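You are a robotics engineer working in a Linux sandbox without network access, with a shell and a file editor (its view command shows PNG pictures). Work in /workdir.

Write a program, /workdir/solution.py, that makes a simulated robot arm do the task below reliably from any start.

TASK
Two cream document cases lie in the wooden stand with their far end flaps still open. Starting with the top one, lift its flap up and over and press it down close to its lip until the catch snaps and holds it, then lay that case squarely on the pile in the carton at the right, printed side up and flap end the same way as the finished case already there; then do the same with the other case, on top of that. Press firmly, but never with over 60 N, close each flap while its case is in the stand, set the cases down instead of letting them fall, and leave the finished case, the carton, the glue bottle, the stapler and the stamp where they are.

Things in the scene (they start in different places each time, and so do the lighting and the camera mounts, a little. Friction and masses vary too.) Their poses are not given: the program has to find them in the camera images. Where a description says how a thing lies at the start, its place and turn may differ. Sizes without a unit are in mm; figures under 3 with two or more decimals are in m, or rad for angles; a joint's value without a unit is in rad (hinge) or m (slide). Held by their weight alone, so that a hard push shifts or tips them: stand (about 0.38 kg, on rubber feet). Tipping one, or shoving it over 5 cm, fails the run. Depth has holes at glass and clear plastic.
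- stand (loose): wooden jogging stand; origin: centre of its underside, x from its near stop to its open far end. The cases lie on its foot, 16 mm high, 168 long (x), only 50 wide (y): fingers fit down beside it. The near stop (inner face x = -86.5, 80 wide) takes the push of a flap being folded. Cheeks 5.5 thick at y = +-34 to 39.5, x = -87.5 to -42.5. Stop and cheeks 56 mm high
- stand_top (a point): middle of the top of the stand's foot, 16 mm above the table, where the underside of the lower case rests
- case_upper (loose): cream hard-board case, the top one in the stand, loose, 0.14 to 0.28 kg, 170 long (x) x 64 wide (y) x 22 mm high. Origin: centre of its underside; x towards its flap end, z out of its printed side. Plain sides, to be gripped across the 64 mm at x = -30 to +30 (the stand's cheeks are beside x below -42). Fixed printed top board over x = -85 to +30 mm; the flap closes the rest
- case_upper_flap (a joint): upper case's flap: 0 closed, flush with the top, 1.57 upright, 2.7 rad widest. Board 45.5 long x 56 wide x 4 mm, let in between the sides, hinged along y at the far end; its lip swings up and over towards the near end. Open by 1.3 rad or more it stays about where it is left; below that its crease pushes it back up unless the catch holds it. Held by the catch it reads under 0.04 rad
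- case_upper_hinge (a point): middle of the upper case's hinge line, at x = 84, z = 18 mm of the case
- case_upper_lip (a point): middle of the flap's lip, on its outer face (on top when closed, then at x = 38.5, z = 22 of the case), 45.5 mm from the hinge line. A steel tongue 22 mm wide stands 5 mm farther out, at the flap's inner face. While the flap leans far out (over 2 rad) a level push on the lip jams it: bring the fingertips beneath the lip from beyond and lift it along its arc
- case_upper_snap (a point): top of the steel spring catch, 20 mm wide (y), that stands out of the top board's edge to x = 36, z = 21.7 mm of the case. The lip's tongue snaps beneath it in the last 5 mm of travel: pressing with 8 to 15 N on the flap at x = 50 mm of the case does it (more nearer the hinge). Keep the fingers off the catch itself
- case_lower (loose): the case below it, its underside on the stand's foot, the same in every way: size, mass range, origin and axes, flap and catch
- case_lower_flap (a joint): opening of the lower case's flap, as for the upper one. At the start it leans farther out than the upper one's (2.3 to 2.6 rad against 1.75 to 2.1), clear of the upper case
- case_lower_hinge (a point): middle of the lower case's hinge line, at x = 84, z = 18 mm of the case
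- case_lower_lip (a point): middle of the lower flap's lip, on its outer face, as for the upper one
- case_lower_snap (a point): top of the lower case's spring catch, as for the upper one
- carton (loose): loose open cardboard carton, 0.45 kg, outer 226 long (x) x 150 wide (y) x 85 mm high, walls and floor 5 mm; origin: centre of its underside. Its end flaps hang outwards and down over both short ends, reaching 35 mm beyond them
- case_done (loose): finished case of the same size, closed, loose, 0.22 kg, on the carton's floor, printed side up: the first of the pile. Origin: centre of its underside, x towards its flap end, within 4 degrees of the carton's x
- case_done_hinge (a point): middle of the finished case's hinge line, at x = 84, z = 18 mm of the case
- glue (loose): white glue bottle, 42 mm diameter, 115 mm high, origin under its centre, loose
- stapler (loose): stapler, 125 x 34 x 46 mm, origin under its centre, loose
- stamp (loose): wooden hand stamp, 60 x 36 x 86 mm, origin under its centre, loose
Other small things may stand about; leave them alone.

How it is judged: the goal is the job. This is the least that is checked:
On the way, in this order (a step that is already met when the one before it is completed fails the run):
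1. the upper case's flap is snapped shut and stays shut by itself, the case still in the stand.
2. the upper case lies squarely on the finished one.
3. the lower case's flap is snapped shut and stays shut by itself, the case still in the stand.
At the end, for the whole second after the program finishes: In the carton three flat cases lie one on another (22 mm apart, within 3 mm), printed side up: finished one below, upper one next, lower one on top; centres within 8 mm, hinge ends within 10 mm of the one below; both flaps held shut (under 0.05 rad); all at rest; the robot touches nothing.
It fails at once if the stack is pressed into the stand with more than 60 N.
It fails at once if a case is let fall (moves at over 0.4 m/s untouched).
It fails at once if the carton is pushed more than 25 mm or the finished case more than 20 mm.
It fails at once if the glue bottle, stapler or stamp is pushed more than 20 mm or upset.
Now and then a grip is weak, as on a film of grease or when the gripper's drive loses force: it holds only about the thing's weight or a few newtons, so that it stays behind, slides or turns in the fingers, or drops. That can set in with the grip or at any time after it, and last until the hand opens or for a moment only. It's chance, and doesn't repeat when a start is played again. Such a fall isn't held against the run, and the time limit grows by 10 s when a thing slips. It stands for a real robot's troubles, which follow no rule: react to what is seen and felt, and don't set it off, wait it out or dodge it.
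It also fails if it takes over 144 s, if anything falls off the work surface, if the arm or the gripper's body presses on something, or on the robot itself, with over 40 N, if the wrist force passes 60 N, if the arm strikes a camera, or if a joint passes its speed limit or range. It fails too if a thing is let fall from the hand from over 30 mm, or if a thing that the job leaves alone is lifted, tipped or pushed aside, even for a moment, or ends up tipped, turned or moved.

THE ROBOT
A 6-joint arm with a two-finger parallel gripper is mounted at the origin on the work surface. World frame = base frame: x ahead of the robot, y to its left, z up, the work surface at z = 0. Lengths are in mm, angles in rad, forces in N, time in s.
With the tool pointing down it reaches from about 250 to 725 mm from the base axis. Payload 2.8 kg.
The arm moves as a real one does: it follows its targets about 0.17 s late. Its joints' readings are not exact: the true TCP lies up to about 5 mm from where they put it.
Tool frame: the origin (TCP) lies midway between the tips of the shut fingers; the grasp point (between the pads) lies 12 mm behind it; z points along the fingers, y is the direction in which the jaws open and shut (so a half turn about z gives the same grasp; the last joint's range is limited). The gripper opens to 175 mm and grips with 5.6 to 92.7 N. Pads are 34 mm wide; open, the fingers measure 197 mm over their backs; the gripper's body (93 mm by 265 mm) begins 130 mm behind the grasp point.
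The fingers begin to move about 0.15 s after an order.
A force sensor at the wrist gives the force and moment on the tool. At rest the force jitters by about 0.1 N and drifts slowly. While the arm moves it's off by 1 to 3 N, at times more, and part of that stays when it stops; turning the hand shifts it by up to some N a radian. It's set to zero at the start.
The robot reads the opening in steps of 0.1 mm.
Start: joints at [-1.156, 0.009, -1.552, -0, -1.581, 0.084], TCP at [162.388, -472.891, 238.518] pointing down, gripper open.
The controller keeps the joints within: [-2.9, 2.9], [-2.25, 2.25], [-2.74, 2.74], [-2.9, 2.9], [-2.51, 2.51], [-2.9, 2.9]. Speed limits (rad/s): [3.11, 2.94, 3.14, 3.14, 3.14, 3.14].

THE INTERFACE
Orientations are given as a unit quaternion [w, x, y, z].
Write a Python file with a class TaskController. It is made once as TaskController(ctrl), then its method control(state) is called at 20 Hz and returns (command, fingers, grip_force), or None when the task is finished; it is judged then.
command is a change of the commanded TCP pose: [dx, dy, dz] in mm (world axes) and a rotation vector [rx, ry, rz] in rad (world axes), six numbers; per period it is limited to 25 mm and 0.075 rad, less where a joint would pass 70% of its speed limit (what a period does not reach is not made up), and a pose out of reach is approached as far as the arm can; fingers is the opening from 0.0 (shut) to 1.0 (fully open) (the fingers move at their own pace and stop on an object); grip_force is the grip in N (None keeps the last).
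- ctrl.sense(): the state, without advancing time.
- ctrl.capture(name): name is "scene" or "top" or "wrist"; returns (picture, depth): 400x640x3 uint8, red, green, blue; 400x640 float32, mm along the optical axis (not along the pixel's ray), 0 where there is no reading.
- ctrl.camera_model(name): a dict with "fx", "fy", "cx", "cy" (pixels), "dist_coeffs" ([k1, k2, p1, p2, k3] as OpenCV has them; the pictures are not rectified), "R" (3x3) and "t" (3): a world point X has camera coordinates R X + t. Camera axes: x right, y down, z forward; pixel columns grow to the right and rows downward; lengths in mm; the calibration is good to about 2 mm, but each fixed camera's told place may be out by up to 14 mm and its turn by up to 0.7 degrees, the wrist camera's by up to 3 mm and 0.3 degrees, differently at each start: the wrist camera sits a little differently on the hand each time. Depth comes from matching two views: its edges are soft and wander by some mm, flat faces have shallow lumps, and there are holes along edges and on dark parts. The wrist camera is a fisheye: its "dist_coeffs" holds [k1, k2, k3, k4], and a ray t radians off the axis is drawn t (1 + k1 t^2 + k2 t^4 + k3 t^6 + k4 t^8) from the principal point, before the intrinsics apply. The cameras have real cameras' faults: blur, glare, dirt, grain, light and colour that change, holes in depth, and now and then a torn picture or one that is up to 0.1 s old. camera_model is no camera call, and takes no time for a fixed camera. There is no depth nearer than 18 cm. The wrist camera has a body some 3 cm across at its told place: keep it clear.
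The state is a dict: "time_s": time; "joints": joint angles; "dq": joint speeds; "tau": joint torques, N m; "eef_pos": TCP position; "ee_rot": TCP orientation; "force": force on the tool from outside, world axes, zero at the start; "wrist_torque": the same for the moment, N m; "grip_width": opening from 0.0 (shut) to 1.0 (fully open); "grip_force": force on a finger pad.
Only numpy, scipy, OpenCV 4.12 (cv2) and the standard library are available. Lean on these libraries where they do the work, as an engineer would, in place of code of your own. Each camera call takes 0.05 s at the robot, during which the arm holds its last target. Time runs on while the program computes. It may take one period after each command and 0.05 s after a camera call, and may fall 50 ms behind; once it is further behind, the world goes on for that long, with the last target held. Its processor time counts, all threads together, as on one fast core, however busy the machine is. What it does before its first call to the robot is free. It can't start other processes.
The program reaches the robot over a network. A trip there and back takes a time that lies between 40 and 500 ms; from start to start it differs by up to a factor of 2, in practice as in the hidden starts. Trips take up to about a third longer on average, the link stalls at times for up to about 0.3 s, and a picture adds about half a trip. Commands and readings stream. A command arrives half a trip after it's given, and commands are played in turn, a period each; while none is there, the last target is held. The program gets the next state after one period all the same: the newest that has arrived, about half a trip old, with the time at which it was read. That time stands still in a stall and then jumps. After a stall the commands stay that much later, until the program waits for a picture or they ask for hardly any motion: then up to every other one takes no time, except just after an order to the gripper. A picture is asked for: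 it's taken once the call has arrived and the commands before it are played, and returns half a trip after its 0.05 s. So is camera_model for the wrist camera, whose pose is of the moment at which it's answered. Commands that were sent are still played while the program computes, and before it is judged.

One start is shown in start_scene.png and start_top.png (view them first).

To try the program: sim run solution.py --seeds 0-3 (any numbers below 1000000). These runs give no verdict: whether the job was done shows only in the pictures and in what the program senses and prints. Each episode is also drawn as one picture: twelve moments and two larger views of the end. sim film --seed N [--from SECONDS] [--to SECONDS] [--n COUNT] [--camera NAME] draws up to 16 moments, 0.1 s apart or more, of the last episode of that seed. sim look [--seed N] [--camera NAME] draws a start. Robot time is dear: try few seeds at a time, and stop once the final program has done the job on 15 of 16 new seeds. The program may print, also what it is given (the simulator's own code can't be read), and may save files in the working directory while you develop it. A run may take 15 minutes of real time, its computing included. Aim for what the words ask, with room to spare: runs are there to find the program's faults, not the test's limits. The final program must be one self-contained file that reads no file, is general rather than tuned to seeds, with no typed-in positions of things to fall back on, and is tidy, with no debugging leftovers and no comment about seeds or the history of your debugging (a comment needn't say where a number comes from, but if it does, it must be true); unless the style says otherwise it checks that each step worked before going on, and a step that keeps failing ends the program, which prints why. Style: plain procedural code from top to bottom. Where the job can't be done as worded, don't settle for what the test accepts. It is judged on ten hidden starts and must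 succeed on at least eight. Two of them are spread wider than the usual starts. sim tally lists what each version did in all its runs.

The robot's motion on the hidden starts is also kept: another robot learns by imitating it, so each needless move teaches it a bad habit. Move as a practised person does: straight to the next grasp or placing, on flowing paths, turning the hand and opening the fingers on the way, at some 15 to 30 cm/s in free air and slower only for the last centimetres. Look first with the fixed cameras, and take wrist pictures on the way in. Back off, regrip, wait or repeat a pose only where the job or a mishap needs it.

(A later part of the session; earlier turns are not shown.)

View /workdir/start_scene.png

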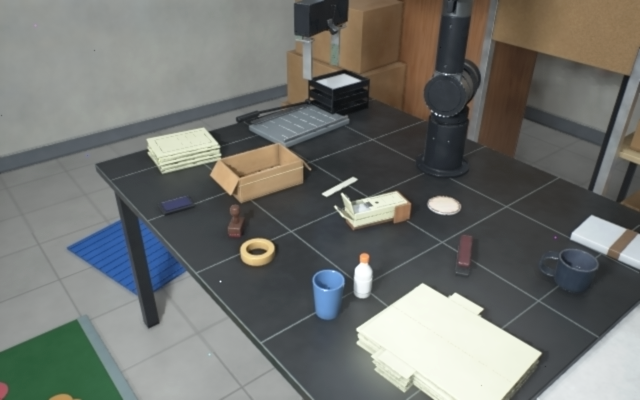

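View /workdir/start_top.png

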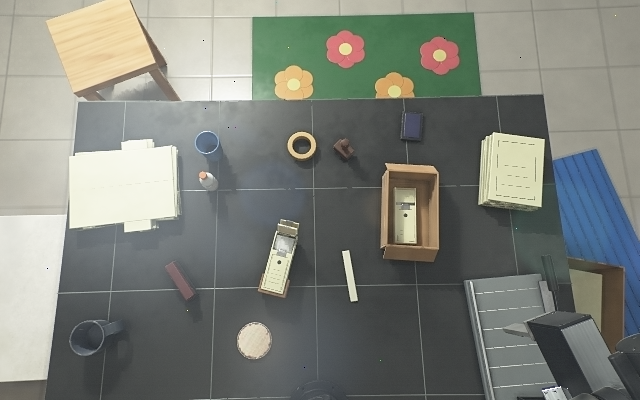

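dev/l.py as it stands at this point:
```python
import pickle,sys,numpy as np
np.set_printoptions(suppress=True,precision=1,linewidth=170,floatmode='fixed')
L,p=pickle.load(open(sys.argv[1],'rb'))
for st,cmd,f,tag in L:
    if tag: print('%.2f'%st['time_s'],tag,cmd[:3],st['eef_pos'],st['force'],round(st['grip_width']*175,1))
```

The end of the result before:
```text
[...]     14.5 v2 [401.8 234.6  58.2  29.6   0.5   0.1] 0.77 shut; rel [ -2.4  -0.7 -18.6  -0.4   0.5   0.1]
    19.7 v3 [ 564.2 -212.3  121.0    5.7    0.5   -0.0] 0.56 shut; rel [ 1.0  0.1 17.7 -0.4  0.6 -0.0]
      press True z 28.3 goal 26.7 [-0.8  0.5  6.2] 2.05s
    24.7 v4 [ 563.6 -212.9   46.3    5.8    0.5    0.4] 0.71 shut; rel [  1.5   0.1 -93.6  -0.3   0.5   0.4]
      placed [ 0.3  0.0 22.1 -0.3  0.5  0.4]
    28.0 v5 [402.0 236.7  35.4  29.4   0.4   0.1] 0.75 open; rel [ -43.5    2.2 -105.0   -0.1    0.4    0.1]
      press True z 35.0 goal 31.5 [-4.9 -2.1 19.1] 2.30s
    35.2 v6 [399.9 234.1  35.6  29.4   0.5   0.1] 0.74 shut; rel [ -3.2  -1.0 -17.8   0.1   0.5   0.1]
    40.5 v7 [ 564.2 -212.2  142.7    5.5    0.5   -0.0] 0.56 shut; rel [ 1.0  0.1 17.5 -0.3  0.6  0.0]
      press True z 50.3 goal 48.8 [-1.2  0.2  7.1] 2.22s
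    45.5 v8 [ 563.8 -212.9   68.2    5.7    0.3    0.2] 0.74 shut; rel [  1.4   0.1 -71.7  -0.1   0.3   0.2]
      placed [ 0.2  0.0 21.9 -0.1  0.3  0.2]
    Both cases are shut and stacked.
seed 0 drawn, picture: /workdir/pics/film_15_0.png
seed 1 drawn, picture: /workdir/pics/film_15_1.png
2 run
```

View /workdir/pics/film_15_0.png

```bash
cd /workdir; cat > dev/l.py <<'E'
import pickle,sys,numpy as np
np.set_printoptions(suppress=True,precision=1,linewidth=170,floatmode='fixed')
L,p=pickle.load(open('data/r%s.pkl'%sys.argv[1],'rb'))
a,b,k=float(sys.argv[2]),float(sys.argv[3]),int(sys.argv[4])
for st,cmd,f,tag in L[::k]:
    if a<=st['time_s']<=b: print('%.2f'%st['time_s'],cmd[:3],st['eef_pos'],st['force'],(st['wrist_torque']*1000).round().astype(int),int(f),round(st['grip_width']*175,1),round(st['grip_force'],1),tag[-32:])
E
python dev/l.py 000 23 40 2
```

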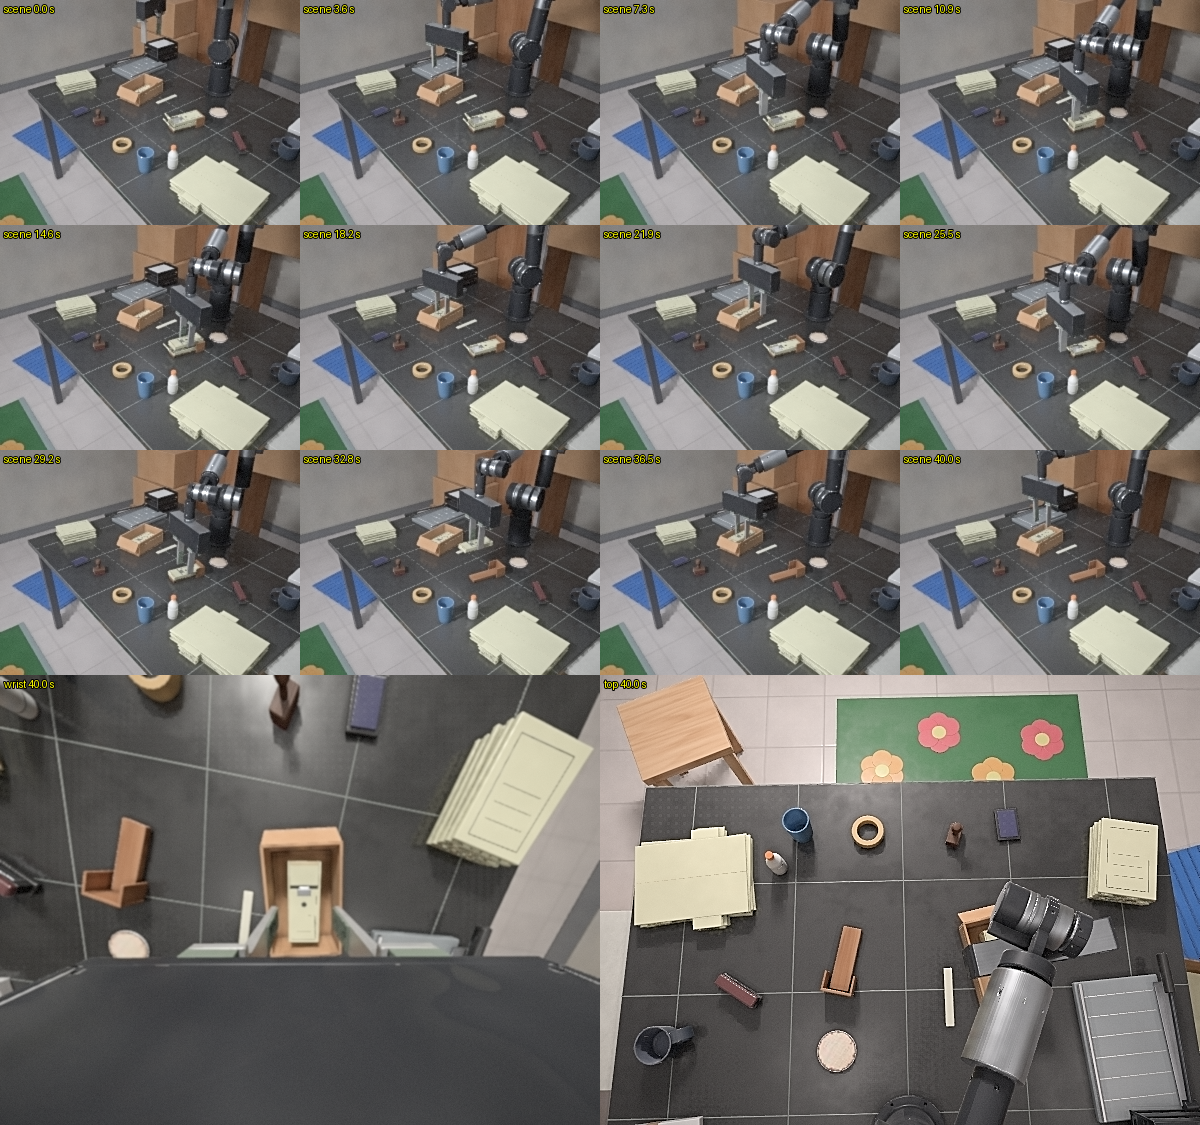

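```text
23.27 [482.4 149.3 138.8] [479.0 149.4 140.5] [-4.1 -1.2 -0.2] [-57 139  26] 0 86.0 0.0 close_flap/fold_and_press/move
23.38 [491.2 147.4 135.4] [479.0 149.7 140.4] [-4.0 -1.1 -0.1] [-59 146  29] 0 86.0 0.0 close_flap/fold_and_press/move
23.48 [504.7 144.5 130.1] [479.0 149.9 140.3] [-4.0 -1.2 -0.0] [-51 154  50] 0 86.0 0.0 close_flap/fold_and_press/move
23.57 [519.3 141.4 124.5] [479.1 150.0 140.3] [-4.0 -1.2 -0.0] [-63 162  44] 0 86.0 0.0 close_flap/fold_and_press/move
23.68 [533.9 138.3 118.8] [479.7 150.3 140.1] [-4.9 -1.5  0.2] [-70 200   8] 0 80.5 0.0 close_flap/fold_and_press/move
23.77 [548.4 135.2 113.2] [482.3 151.0 139.3] [-5.2 -0.3  0.5] [  7 255  32] 0 60.5 0.0 close_flap/fold_and_press/move
23.87 [563.0 132.1 107.5] [489.9 149.9 136.8] [-5.1 -0.8  0.5] [ -6 255  41] 0 35.8 0.0 close_flap/fold_and_press/move
23.97 [576.6 129.2 101.2] [501.8 147.0 132.0] [-4.2 -1.5 -0.2] [-36 195  33] 0 10.6 0.0 close_flap/fold_and_press/move
24.07 [585.6 127.2  91.9] [516.5 143.4 125.8] [-4.2 -0.5 -1.1] [-64 177  28] 0 1.1 0.0 close_flap/fold_and_press/move
24.18 [588.4 126.7  78.4] [530.7 140.2 120.0] [-4.0 -1.3  0.2] [-60 163  15] 0 0.4 0.0 close_flap/fold_and_press/move
24.27 [588.0 126.8  62.7] [545.1 137.1 114.3] [-3.6 -1.2  0.3] [-36 141  30] 0 0.4 0.0 close_flap/fold_and_press/move
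24.37 [587.2 126.9  46.8] [558.4 134.3 109.0] [-4.2 -1.2  0.3] [-46 119  33] 0 0.4 0.0 close_flap/fold_and_press/move
24.48 [585.9 127.2  32.3] [573.0 131.1 101.7] [-3.6 -1.4  0.7] [-54  76  32] 0 0.4 0.0 close_flap/fold_and_press/move
24.57 [583.2 127.8  24.1] [582.5 128.9  92.1] [-2.3 -1.3  0.8] [-74  13  44] 0 0.4 0.0 close_flap/fold_and_press/move
24.68 [579.4 128.7  25.2] [587.4 127.9  80.3] [-3.6 -0.9  0.6] [-55  76  54] 0 0.4 0.0 close_flap/fold_and_press/move
24.77 [575.9 129.4  31.4] [589.0 127.8  66.9] [-3.7 -1.2  0.5] [-41 122  12] 0 0.4 0.0 close_flap/fold_and_press/move
24.88 [572.6 130.2  38.4] [587.8 127.5  51.2] [-4.1 -0.7  0.0] [-47 138  30] 0 0.4 0.0 close_flap/fold_and_press/move
24.98 [568.9 131.0  45.2] [585.9 126.9  36.8] [-3.7 -1.2 -1.2] [-38 130  14] 0 0.4 0.0 close_flap/fold_and_press/move
25.07 [564.7 132.0  51.6] [582.9 126.1  27.8] [-3.2 -1.1 -0.1] [-76 100  24] 0 0.4 0.0 close_flap/fold_and_press/move
25.18 [559.8 133.1  57.5] [578.8 126.3  24.9] [-4.6 -1.7 -1.7] [-91 219  29] 0 0.4 0.0 close_flap/fold_and_press/move
25.27 [554.0 134.4  62.4] [577.5 128.3  29.7] [-3.2 -1.2 -0.3] [-43  79  22] 0 0.4 0.0 close_flap/fold_and_press/move
25.38 [547.5 135.8  66.3] [574.7 129.9  37.5] [-3.7 -1.3  0.2] [-51 128  28] 0 0.4 0.0 close_flap/fold_and_press/move
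25.48 [540.5 137.4  68.9] [570.8 130.9  44.6] [-3.6 -1.1 -0.1] [-66 132   7] 0 0.4 0.0 close_flap/fold_and_press/move
25.57 [533.1 139.0  69.6] [566.3 131.9  50.9] [-2.8 -1.5 -0.8] [-77  31  34] 0 0.4 0.2 close_flap/fold_and_press/move
25.68 [525.7 140.7  68.5] [561.1 132.9  56.6] [-3.5 -1.2 -0.3] [-67  -6  30] 0 0.4 0.2 close_flap/fold_and_press/move
25.77 [518.7 142.2  65.8] [555.3 134.1  61.5] [-3.5 -1.0 -0.1] [-80  30  31] 0 0.4 0.2 close_flap/fold_and_press/move
25.87 [512.4 143.7  61.8] [549.4 135.4  65.3] [-3.0 -1.3 -0.4] [-78  20  19] 0 0.4 0.2 close_flap/fold_and_press/move
25.98 [506.9 144.9  56.5] [541.9 137.1  68.3] [-3.5 -1.2  0.0] [-110  -13   31] 0 0.4 0.3 close_flap/fold_and_press/move
26.07 [502.7 145.8  50.6] [535.0 138.5  69.3] [-2.8 -1.2  0.4] [  -2 -140   28] 0 0.4 0.4 close_flap/fold_and_press/move
26.18 [500.1 146.4  45.1] [525.9 139.8  68.7] [-3.1 -1.1 -0.2] [ -26 -126   -4] 0 0.4 0.5 close_flap/fold_and_press/move
26.27 [498.7 146.7  40.5] [519.2 141.5  66.4] [-3.7 -1.5  1.7] [-195   81   47] 0 0.4 0.6 _and_press/press_down/press_down
26.38 [497.8 146.9  37.1] [513.2 143.0  62.6] [-3.6 -2.4  2.3] [-184  147   45] 0 0.4 0.6 _and_press/press_down/press_down
26.48 [497.4 147.0  35.5] [507.9 144.3  57.6] [-4.3 -1.7  2.1] [-160  275   36] 0 0.4 0.7 _and_press/press_down/press_down
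26.57 [497.3 147.0  35.2] [503.8 145.2  52.5] [-4.6 -1.7  2.0] [-111  388   23] 0 0.4 0.8 _and_press/press_down/press_down
26.68 [497.3 147.0  35.2] [500.6 145.9  46.5] [-5.1 -0.7  1.8] [-46 448  40] 0 0.4 0.8 _and_press/press_down/press_down
26.77 [497.3 147.0  35.2] [499.2 146.3  42.5] [-4.7 -1.7  1.4] [-121  405   34] 0 0.4 0.8 _and_press/press_down/press_down
26.88 [497.3 147.0  35.2] [498.5 146.7  39.4] [-4.8 -1.8  1.3] [-204  329   37] 0 0.4 0.7 _and_press/press_down/press_down
26.92 [497.3 147.0  35.2] [498.4 146.8  38.7] [-4.7 -2.4  5.7] [-433  452   63] 0 0.4 2.8 _and_press/press_down/press_down
26.92 [497.3 147.0  35.2] [498.4 146.8  38.7] [-4.7 -2.4  5.7] [-433  452   63] 0 0.4 2.8 _and_press/press_down/press_down
27.18 [497.3 147.0  35.1] [498.2 147.1  37.0] [-4.2 -1.8  2.3] [-253  309   68] 0 0.4 1.1 _and_press/press_down/press_down
27.27 [497.3 147.0  34.7] [498.0 147.1  36.3] [-3.5 -0.9 -0.2] [-32 145  22] 0 0.4 0.0 _and_press/press_down/press_down
27.38 [497.3 147.0  33.8] [497.7 147.0  35.7] [-2.6 -1.0  1.3] [-38 -74  26] 0 0.4 0.7 _and_press/press_down/press_down
27.48 [497.3 147.0  33.0] [497.6 147.0  35.6] [-2.9 -0.9  1.4] [-34 -61  21] 0 0.4 0.7 _and_press/press_down/press_down
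27.57 [497.3 147.0  32.5] [497.6 147.0  35.5] [-2.8 -1.0  1.4] [-34 -53  51] 0 0.4 0.7 _and_press/press_down/press_down
27.68 [497.3 147.0  32.3] [497.6 147.0  35.4] [-3.0 -0.9  1.4] [-14 -39  20] 0 0.4 0.8 _and_press/press_down/press_down
27.77 [497.3 147.0  32.2] [497.6 147.0  35.3] [-3.7 -1.0  5.6] [-18 207  31] 0 0.4 2.8 _and_press/press_down/press_down
27.88 [497.3 147.0  32.1] [497.6 147.0  35.1] [-5.7 -1.2 12.9] [-119  725   26] 0 0.4 6.5 _and_press/press_down/press_down
27.98 [497.3 147.0  31.9] [497.6 147.0  35.0] [-7.6 -1.4 18.5] [-205 1183   13] 0 0.4 9.3 _and_press/press_down/press_down
28.07 [497.3 147.0  32.9] [497.6 147.0  35.0] [-8.7 -1.6 21.9] [-241 1450    9] 0 0.4 10.9 close_flap/fold_and_press/move
28.18 [497.1 147.1  37.8] [497.6 147.0  34.9] [-9.3 -1.7 23.3] [-281 1634   -1] 86 0.4 11.7 close_flap/move
28.27 [494.1 147.7  44.4] [497.6 147.0  34.9] [-9.7 -1.7 24.4] [-296 1736   -6] 86 0.4 12.2 close_flap/move
28.38 [484.9 149.8  48.2] [497.6 147.0  34.9] [-10.0  -1.8  25.7] [-290 1830  -12] 86 0.4 12.8 close_flap/move
28.48 [470.8 152.9  49.8] [497.6 147.0  34.9] [-10.2  -1.8  26.0] [-319 1840  -25] 86 0.4 13.0 close_flap/move
28.57 [455.9 156.3  51.3] [497.6 147.0  34.9] [-10.0  -1.7  26.0] [-305 1866  -12] 86 0.4 13.0 lap/look_for_case/take_view/hold
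28.68 [443.8 159.0  52.5] [497.3 147.2  35.8] [-2.7 -1.2 -1.1] [-48  17  31] 86 4.6 0.1 lap/look_for_case/take_view/hold
28.77 [437.9 160.3  53.0] [493.5 147.7  40.1] [-3.2 -1.2 -0.2] [-73  59  21] 86 25.8 0.0 lap/look_for_case/take_view/hold
28.88 [436.8 160.6  53.2] [485.3 149.5  45.0] [-3.6 -1.8  0.2] [-64  40  26] 86 50.7 0.0 lap/look_for_case/take_view/hold
28.98 [436.8 160.6  53.2] [472.9 152.5  48.4] [-2.7 -0.6  0.3] [-60 102  23] 86 75.8 0.0 lap/look_for_case/take_view/hold
29.07 [436.8 160.6  53.2] [459.2 155.8  50.6] [-3.7 -1.2  0.1] [-37 182  17] 86 84.8 0.0 lap/look_for_case/take_view/hold
29.70 [436.4 160.3  52.3] [437.0 160.2  53.1] [-3.6 -1.1 -0.4] [-45 151  31] 86 86.0 0.0 stack_case/grip/move
29.80 [435.1 159.2  48.1] [436.9 160.3  53.3] [-3.8 -0.9 -0.1] [-22 137  31] 86 86.0 0.0 stack_case/grip/move
29.90 [433.6 158.0  40.5] [436.9 160.4  53.3] [-3.8 -0.8 -0.3] [-30 138  26] 86 86.0 0.0 stack_case/grip/move
30.00 [433.1 157.6  32.0] [436.8 160.4  53.4] [-3.8 -0.9 -0.2] [-46 144  31] 86 86.0 0.0 stack_case/grip/move
30.10 [433.1 157.6  24.3] [436.7 160.4  53.3] [-3.7 -1.0  0.3] [-41 120  26] 86 86.0 0.0 stack_case/grip/hold
30.15 [433.1 157.6  19.3] [436.3 160.2  53.0] [-3.6 -0.8  0.5] [-22 103  29] 86 86.0 0.0 stack_case/grip/hold
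30.15 [433.1 157.6  17.6] [436.3 160.2  53.0] [-3.6 -0.8  0.5] [-22 103  29] 86 86.0 0.0 stack_case/grip/hold
30.40 [433.1 157.6  17.5] [433.8 159.0  43.1] [-3.5 -1.2  0.6] [-57 126  24] 0 86.0 0.0 stack_case/grip/hold
30.50 [433.1 157.6  17.5] [432.9 158.6  36.9] [-3.9 -1.0 -0.8] [-66 171  30] 0 86.0 0.0 stack_case/grip/hold
30.60 [433.1 157.6  17.5] [432.8 158.5  33.0] [-3.7 -1.1  0.6] [-31 139  15] 0 86.0 0.0 stack_case/grip/hold
30.70 [433.1 157.6  17.5] [433.2 158.6  27.9] [-3.7 -0.8  0.4] [-56 111  18] 0 86.0 0.0 stack_case/grip/hold
30.80 [433.1 157.6  17.5] [432.7 158.0  22.3] [-3.9 -1.0 -0.4] [-46 140  23] 0 86.0 0.0 stack_case/grip/hold
30.90 [433.1 157.6  17.5] [432.5 157.5  19.0] [-4.0 -1.3 -0.3] [-58 167  22] 0 86.0 0.0 stack_case/grip/hold
31.00 [433.1 157.6  17.5] [432.8 157.5  18.1] [-3.9 -1.2 -0.0] [-38 127  16] 0 77.4 0.0 stack_case/grip/hold
31.10 [433.1 157.6  17.6] [433.1 157.6  18.1] [-4.5 -0.9  1.2] [ 24 299  48] 0 64.1 18.0 stack_case/carry/move
31.20 [433.1 157.6  19.6] [433.1 157.6  18.1] [-4.7 -1.1  2.1] [-52 366  38] 0 64.1 18.0 stack_case/carry/move
31.30 [433.1 157.6  26.6] [433.1 157.6  18.1] [-5.0 -1.0  3.3] [-50 468   9] 0 64.1 18.0 stack_case/carry/move
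31.40 [433.1 157.6  39.3] [433.2 157.6  18.1] [-5.2 -1.0  4.1] [-31 524  28] 0 64.1 18.0 stack_case/carry/move
31.50 [433.1 157.6  54.7] [433.2 157.5  18.1] [-5.3 -1.0  5.0] [-43 572  28] 0 64.1 18.0 stack_case/carry/move
31.60 [433.1 157.6  70.6] [433.2 157.5  18.0] [-5.4 -1.0  5.1] [-26 572  44] 0 64.1 18.0 stack_case/carry/move
31.70 [433.1 157.6  86.4] [433.2 157.5  18.1] [-3.9 -0.4  3.2] [108 201  32] 0 64.1 18.0 stack_case/carry/move
31.80 [433.0 156.9 102.0] [431.1 156.6  20.8] [-2.9 -1.5 -4.1] [-120 -133   41] 0 64.1 17.9 stack_case/carry/move
31.90 [432.7 151.1 116.4] [430.9 156.5  31.8] [-4.0 -1.3 -3.2] [-81 155  21] 0 64.1 17.9 stack_case/carry/move
32.00 [431.9 135.5 128.0] [432.5 157.2  47.4] [-3.9 -0.9 -2.2] [-22 128  26] 0 64.1 17.9 stack_case/carry/move
32.10 [430.8 112.7 135.9] [433.3 157.6  63.4] [-3.8 -0.8 -2.2] [-17 153  20] 0 64.1 17.9 stack_case/carry/move
32.20 [429.5  87.7 139.4] [433.4 157.6  79.1] [-4.0 -0.8 -2.4] [-12 169  19] 0 64.1 17.9 stack_case/carry/move
32.30 [428.2  62.2 140.0] [433.4 156.9  94.6] [-3.1 -0.4 -2.4] [ 41 157  29] 0 64.1 17.9 stack_case/carry/move
32.40 [426.8  36.5 140.0] [433.3 152.6 109.2] [-3.6  1.0 -1.7] [169 136  34] 0 64.1 17.9 stack_case/carry/move
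32.50 [425.5  10.8 140.0] [432.7 141.0 121.8] [-3.4  1.4 -1.0] [151 142  42] 0 64.1 17.9 stack_case/carry/move
32.59 [424.2 -14.8 140.0] [433.1 124.3 131.8] [-4.0 -0.6 -0.5] [ 73 139  25] 0 64.1 17.9 stack_case/carry/move
32.70 [422.9 -40.5 140.0] [433.2  99.6 139.2] [-3.2 -0.4 -0.8] [ -8 146  46] 0 64.1 17.9 stack_case/carry/move
32.80 [421.6 -66.2 140.0] [431.8  74.5 141.5] [-4.0 -1.2 -1.6] [-36 195  32] 0 64.1 17.9 stack_case/carry/move
32.90 [420.2 -91.8 140.0] [430.4  48.9 142.2] [-3.5 -1.8 -2.0] [-66 192  45] 0 64.1 17.9 stack_case/carry/move
33.00 [ 418.9 -117.5  140.0] [429.0  23.1 142.4] [-4.6 -1.6 -1.9] [-43 174  23] 0 64.1 17.9 stack_case/carry/move
33.10 [ 417.6 -143.2  140.0] [427.7  -2.7 142.5] [-4.3 -0.7 -1.5] [-59 203  49] 0 64.1 17.9 stack_case/carry/move
33.20 [ 416.3 -168.4  139.8] [426.3 -28.4 142.5] [-3.2 -1.1 -2.1] [-65 124  59] 0 64.1 17.9 stack_case/carry/move
33.30 [ 415.1 -191.1  138.5] [423.9 -54.2 142.4] [-3.9 -1.1 -1.9] [-70 205  51] 0 64.1 17.9 stack_case/carry/move
33.40 [ 414.2 -209.5  135.2] [421.7 -79.8 142.4] [-4.5 -1.5 -1.9] [-68 189  37] 0 64.1 17.9 stack_case/carry/move
33.50 [ 413.4 -224.9  130.7] [ 419.8 -105.4  142.5] [-4.4 -0.7 -1.8] [-51 181  37] 0 64.1 17.9 case/pose_in_hand/take_view/hold
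33.60 [ 412.8 -236.9  126.8] [ 417.7 -130.9  142.6] [-3.7 -2.1 -2.1] [-70 171  49] 0 64.1 17.9 case/pose_in_hand/take_view/hold
33.70 [ 412.5 -242.8  124.9] [ 416.2 -156.1  142.4] [-4.2 -1.8 -1.5] [-100  178   30] 0 64.1 17.9 case/pose_in_hand/take_view/hold
33.80 [ 412.4 -243.9  124.6] [ 415.0 -179.6  141.4] [-3.5 -3.3 -1.0] [-168  186   47] 0 64.1 17.9 case/pose_in_hand/take_view/hold
34.48 [ 412.4 -243.9  123.5] [ 412.2 -243.5  125.6] [-4.5 -2.5 -1.9] [-77 165  35] 0 64.1 17.9 stack_case/set_down/move
34.58 [ 412.3 -243.9  117.4] [ 412.4 -243.7  125.4] [-4.5 -2.5 -1.7] [-69 173  33] 0 64.1 17.9 stack_case/set_down/move
34.68 [ 412.0 -244.0  105.1] [ 412.4 -243.7  125.2] [-4.5 -2.2 -1.5] [-72 162  72] 0 64.1 17.9 stack_case/set_down/move
34.78 [ 411.8 -244.0   89.8] [ 412.4 -243.8  125.0] [-4.4 -2.3 -1.6] [-60 184  53] 0 64.1 17.9 stack_case/set_down/move
34.88 [ 411.7 -244.1   75.0] [ 412.5 -243.9  124.9] [-4.7 -2.1 -1.6] [-75 203  28] 0 64.1 17.9 stack_case/set_down/move
34.98 [ 411.7 -244.1   63.4] [ 413.7 -244.6  124.4] [-4.6 -2.5 -1.0] [-88 185  35] 0 64.1 17.9 stack_case/set_down/move
35.08 [ 411.7 -244.1   56.3] [ 414.5 -245.1  119.3] [-3.8 -3.2 -0.5] [-109  147   53] 0 64.1 17.9 e/set_down/press_down/press_down
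35.18 [ 411.7 -244.1   52.5] [ 413.4 -244.8  107.5] [-4.8 -2.4 -0.7] [-57 206  57] 0 64.1 17.9 e/set_down/press_down/press_down
35.27 [ 411.7 -244.1   50.8] [ 412.4 -244.4   94.0] [-5.3 -2.8 -1.6] [-76 201  45] 0 64.1 17.9 e/set_down/press_down/press_down
35.38 [ 411.7 -244.1   50.5] [ 411.6 -244.1   78.2] [-4.2 -2.2 -2.3] [-89 167  45] 0 64.1 17.9 e/set_down/press_down/press_down
35.48 [ 411.7 -244.1   50.5] [ 411.2 -244.0   66.5] [-4.9 -2.9 -2.4] [-101  176   36] 0 64.1 17.9 e/set_down/press_down/press_down
35.58 [ 411.7 -244.1   50.5] [ 411.3 -243.9   58.8] [-4.3 -2.8 -2.5] [-101  180   34] 0 64.1 17.9 e/set_down/press_down/press_down
35.68 [ 411.7 -244.1   50.5] [ 411.6 -244.0   54.4] [-4.5 -2.5 -2.3] [-77 170  46] 0 64.1 17.9 e/set_down/press_down/press_down
35.78 [ 411.7 -244.1   50.5] [ 411.8 -244.1   52.3] [-4.6 -2.5 -2.1] [-110  193   53] 0 64.1 17.9 e/set_down/press_down/press_down
35.88 [ 411.7 -244.1   50.5] [ 411.9 -244.2   51.5] [-5.0 -2.6 -1.8] [-78 174  38] 0 64.1 17.9 e/set_down/press_down/press_down
35.98 [ 411.7 -244.1   50.4] [ 412.0 -244.2   51.3] [-4.8 -2.5 -1.6] [-94 171  45] 0 64.1 17.9 e/set_down/press_down/press_down
36.08 [ 411.7 -244.1   50.2] [ 411.9 -244.2   51.1] [-4.8 -2.6 -0.9] [-90 167  35] 0 64.1 17.9 e/set_down/press_down/press_down
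36.18 [ 411.7 -244.1   49.9] [ 411.9 -244.2   51.1] [-4.8 -2.7 -0.5] [-99 169  37] 0 64.1 17.9 e/set_down/press_down/press_down
36.28 [ 411.7 -244.1   49.8] [ 411.9 -244.2   51.0] [-4.7 -2.7 -0.4] [-110  135   40] 0 64.1 18.0 e/set_down/press_down/press_down
36.38 [ 411.7 -244.1   49.7] [ 411.9 -244.2   50.9] [-4.6 -2.7 -0.5] [-102   87   32] 0 64.1 18.0 e/set_down/press_down/press_down
36.48 [ 411.7 -244.1   49.6] [ 411.9 -244.2   50.8] [-4.5 -2.4  1.4] [  9 137  41] 0 64.1 18.0 e/set_down/press_down/press_down
36.58 [ 411.7 -244.1   49.4] [ 411.9 -244.2   50.7] [-4.5 -2.3  3.6] [106 144  24] 0 64.1 18.0 e/set_down/press_down/press_down
36.68 [ 411.7 -244.1   49.3] [ 411.9 -244.2   50.7] [-5.3 -1.8  6.7] [315 362  14] 80 64.1 18.0 stack_case/set_down/hold
36.78 [ 411.7 -244.1   49.3] [ 411.9 -244.2   50.7] [-5.8 -1.4  8.4] [448 539  33] 80 64.1 18.0 stack_case/set_down/hold
36.88 [ 411.7 -244.1   50.4] [ 411.9 -244.2   50.7] [-5.8 -1.3  9.2] [498 552  31] 86 64.1 18.0 stack_case/find_again/move
36.98 [ 411.7 -244.1   56.3] [ 411.9 -244.2   50.7] [-5.7 -1.2 10.3] [557 549  32] 86 64.1 18.0 stack_case/find_again/move
37.08 [ 411.7 -244.1   68.4] [ 411.9 -244.2   50.7] [-6.4 -1.0 11.5] [685 738  34] 86 64.1 18.0 stack_case/find_again/move
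37.18 [ 411.7 -244.1   83.3] [ 411.9 -244.2   49.9] [-4.5 -2.7  0.4] [-110  143   45] 86 75.5 0.0 stack_case/find_again/move
37.28 [ 411.7 -244.1   98.4] [ 411.6 -244.0   49.4] [-4.5 -2.8  0.2] [-96 169  30] 86 79.5 0.0 stack_case/find_again/move
37.38 [ 411.7 -244.1  113.5] [ 411.5 -244.0   49.4] [-3.6 -3.3  0.2] [-152   57   34] 86 84.9 0.0 stack_case/find_again/move
37.48 [ 411.7 -244.1  127.6] [ 409.5 -243.0   53.0] [-5.4 -2.6 -2.3] [-81 207  52] 86 85.8 0.0 k_case/find_again/take_view/hold
37.58 [ 411.7 -244.1  136.8] [ 410.3 -243.4   64.8] [-4.5 -2.7 -1.7] [-86 173  37] 86 86.0 0.0 k_case/find_again/take_view/hold
37.68 [ 411.7 -244.1  139.8] [ 411.6 -244.0   80.3] [-4.7 -2.5 -0.1] [-109  161   35] 86 86.0 0.0 k_case/find_again/take_view/hold
37.78 [ 411.7 -244.1  140.0] [ 412.2 -244.3   95.8] [-4.5 -2.4 -0.0] [-92 168  36] 86 86.0 0.0 k_case/find_again/take_view/hold
37.88 [ 411.7 -244.1  140.0] [ 412.3 -244.4  110.8] [-5.2 -2.6  0.7] [-101  174   38] 86 86.0 0.0 k_case/find_again/take_view/hold
37.98 [ 411.7 -244.1  140.0] [ 412.4 -244.4  124.4] [-4.2 -2.6  0.6] [-106  173   37] 86 86.0 0.0
```

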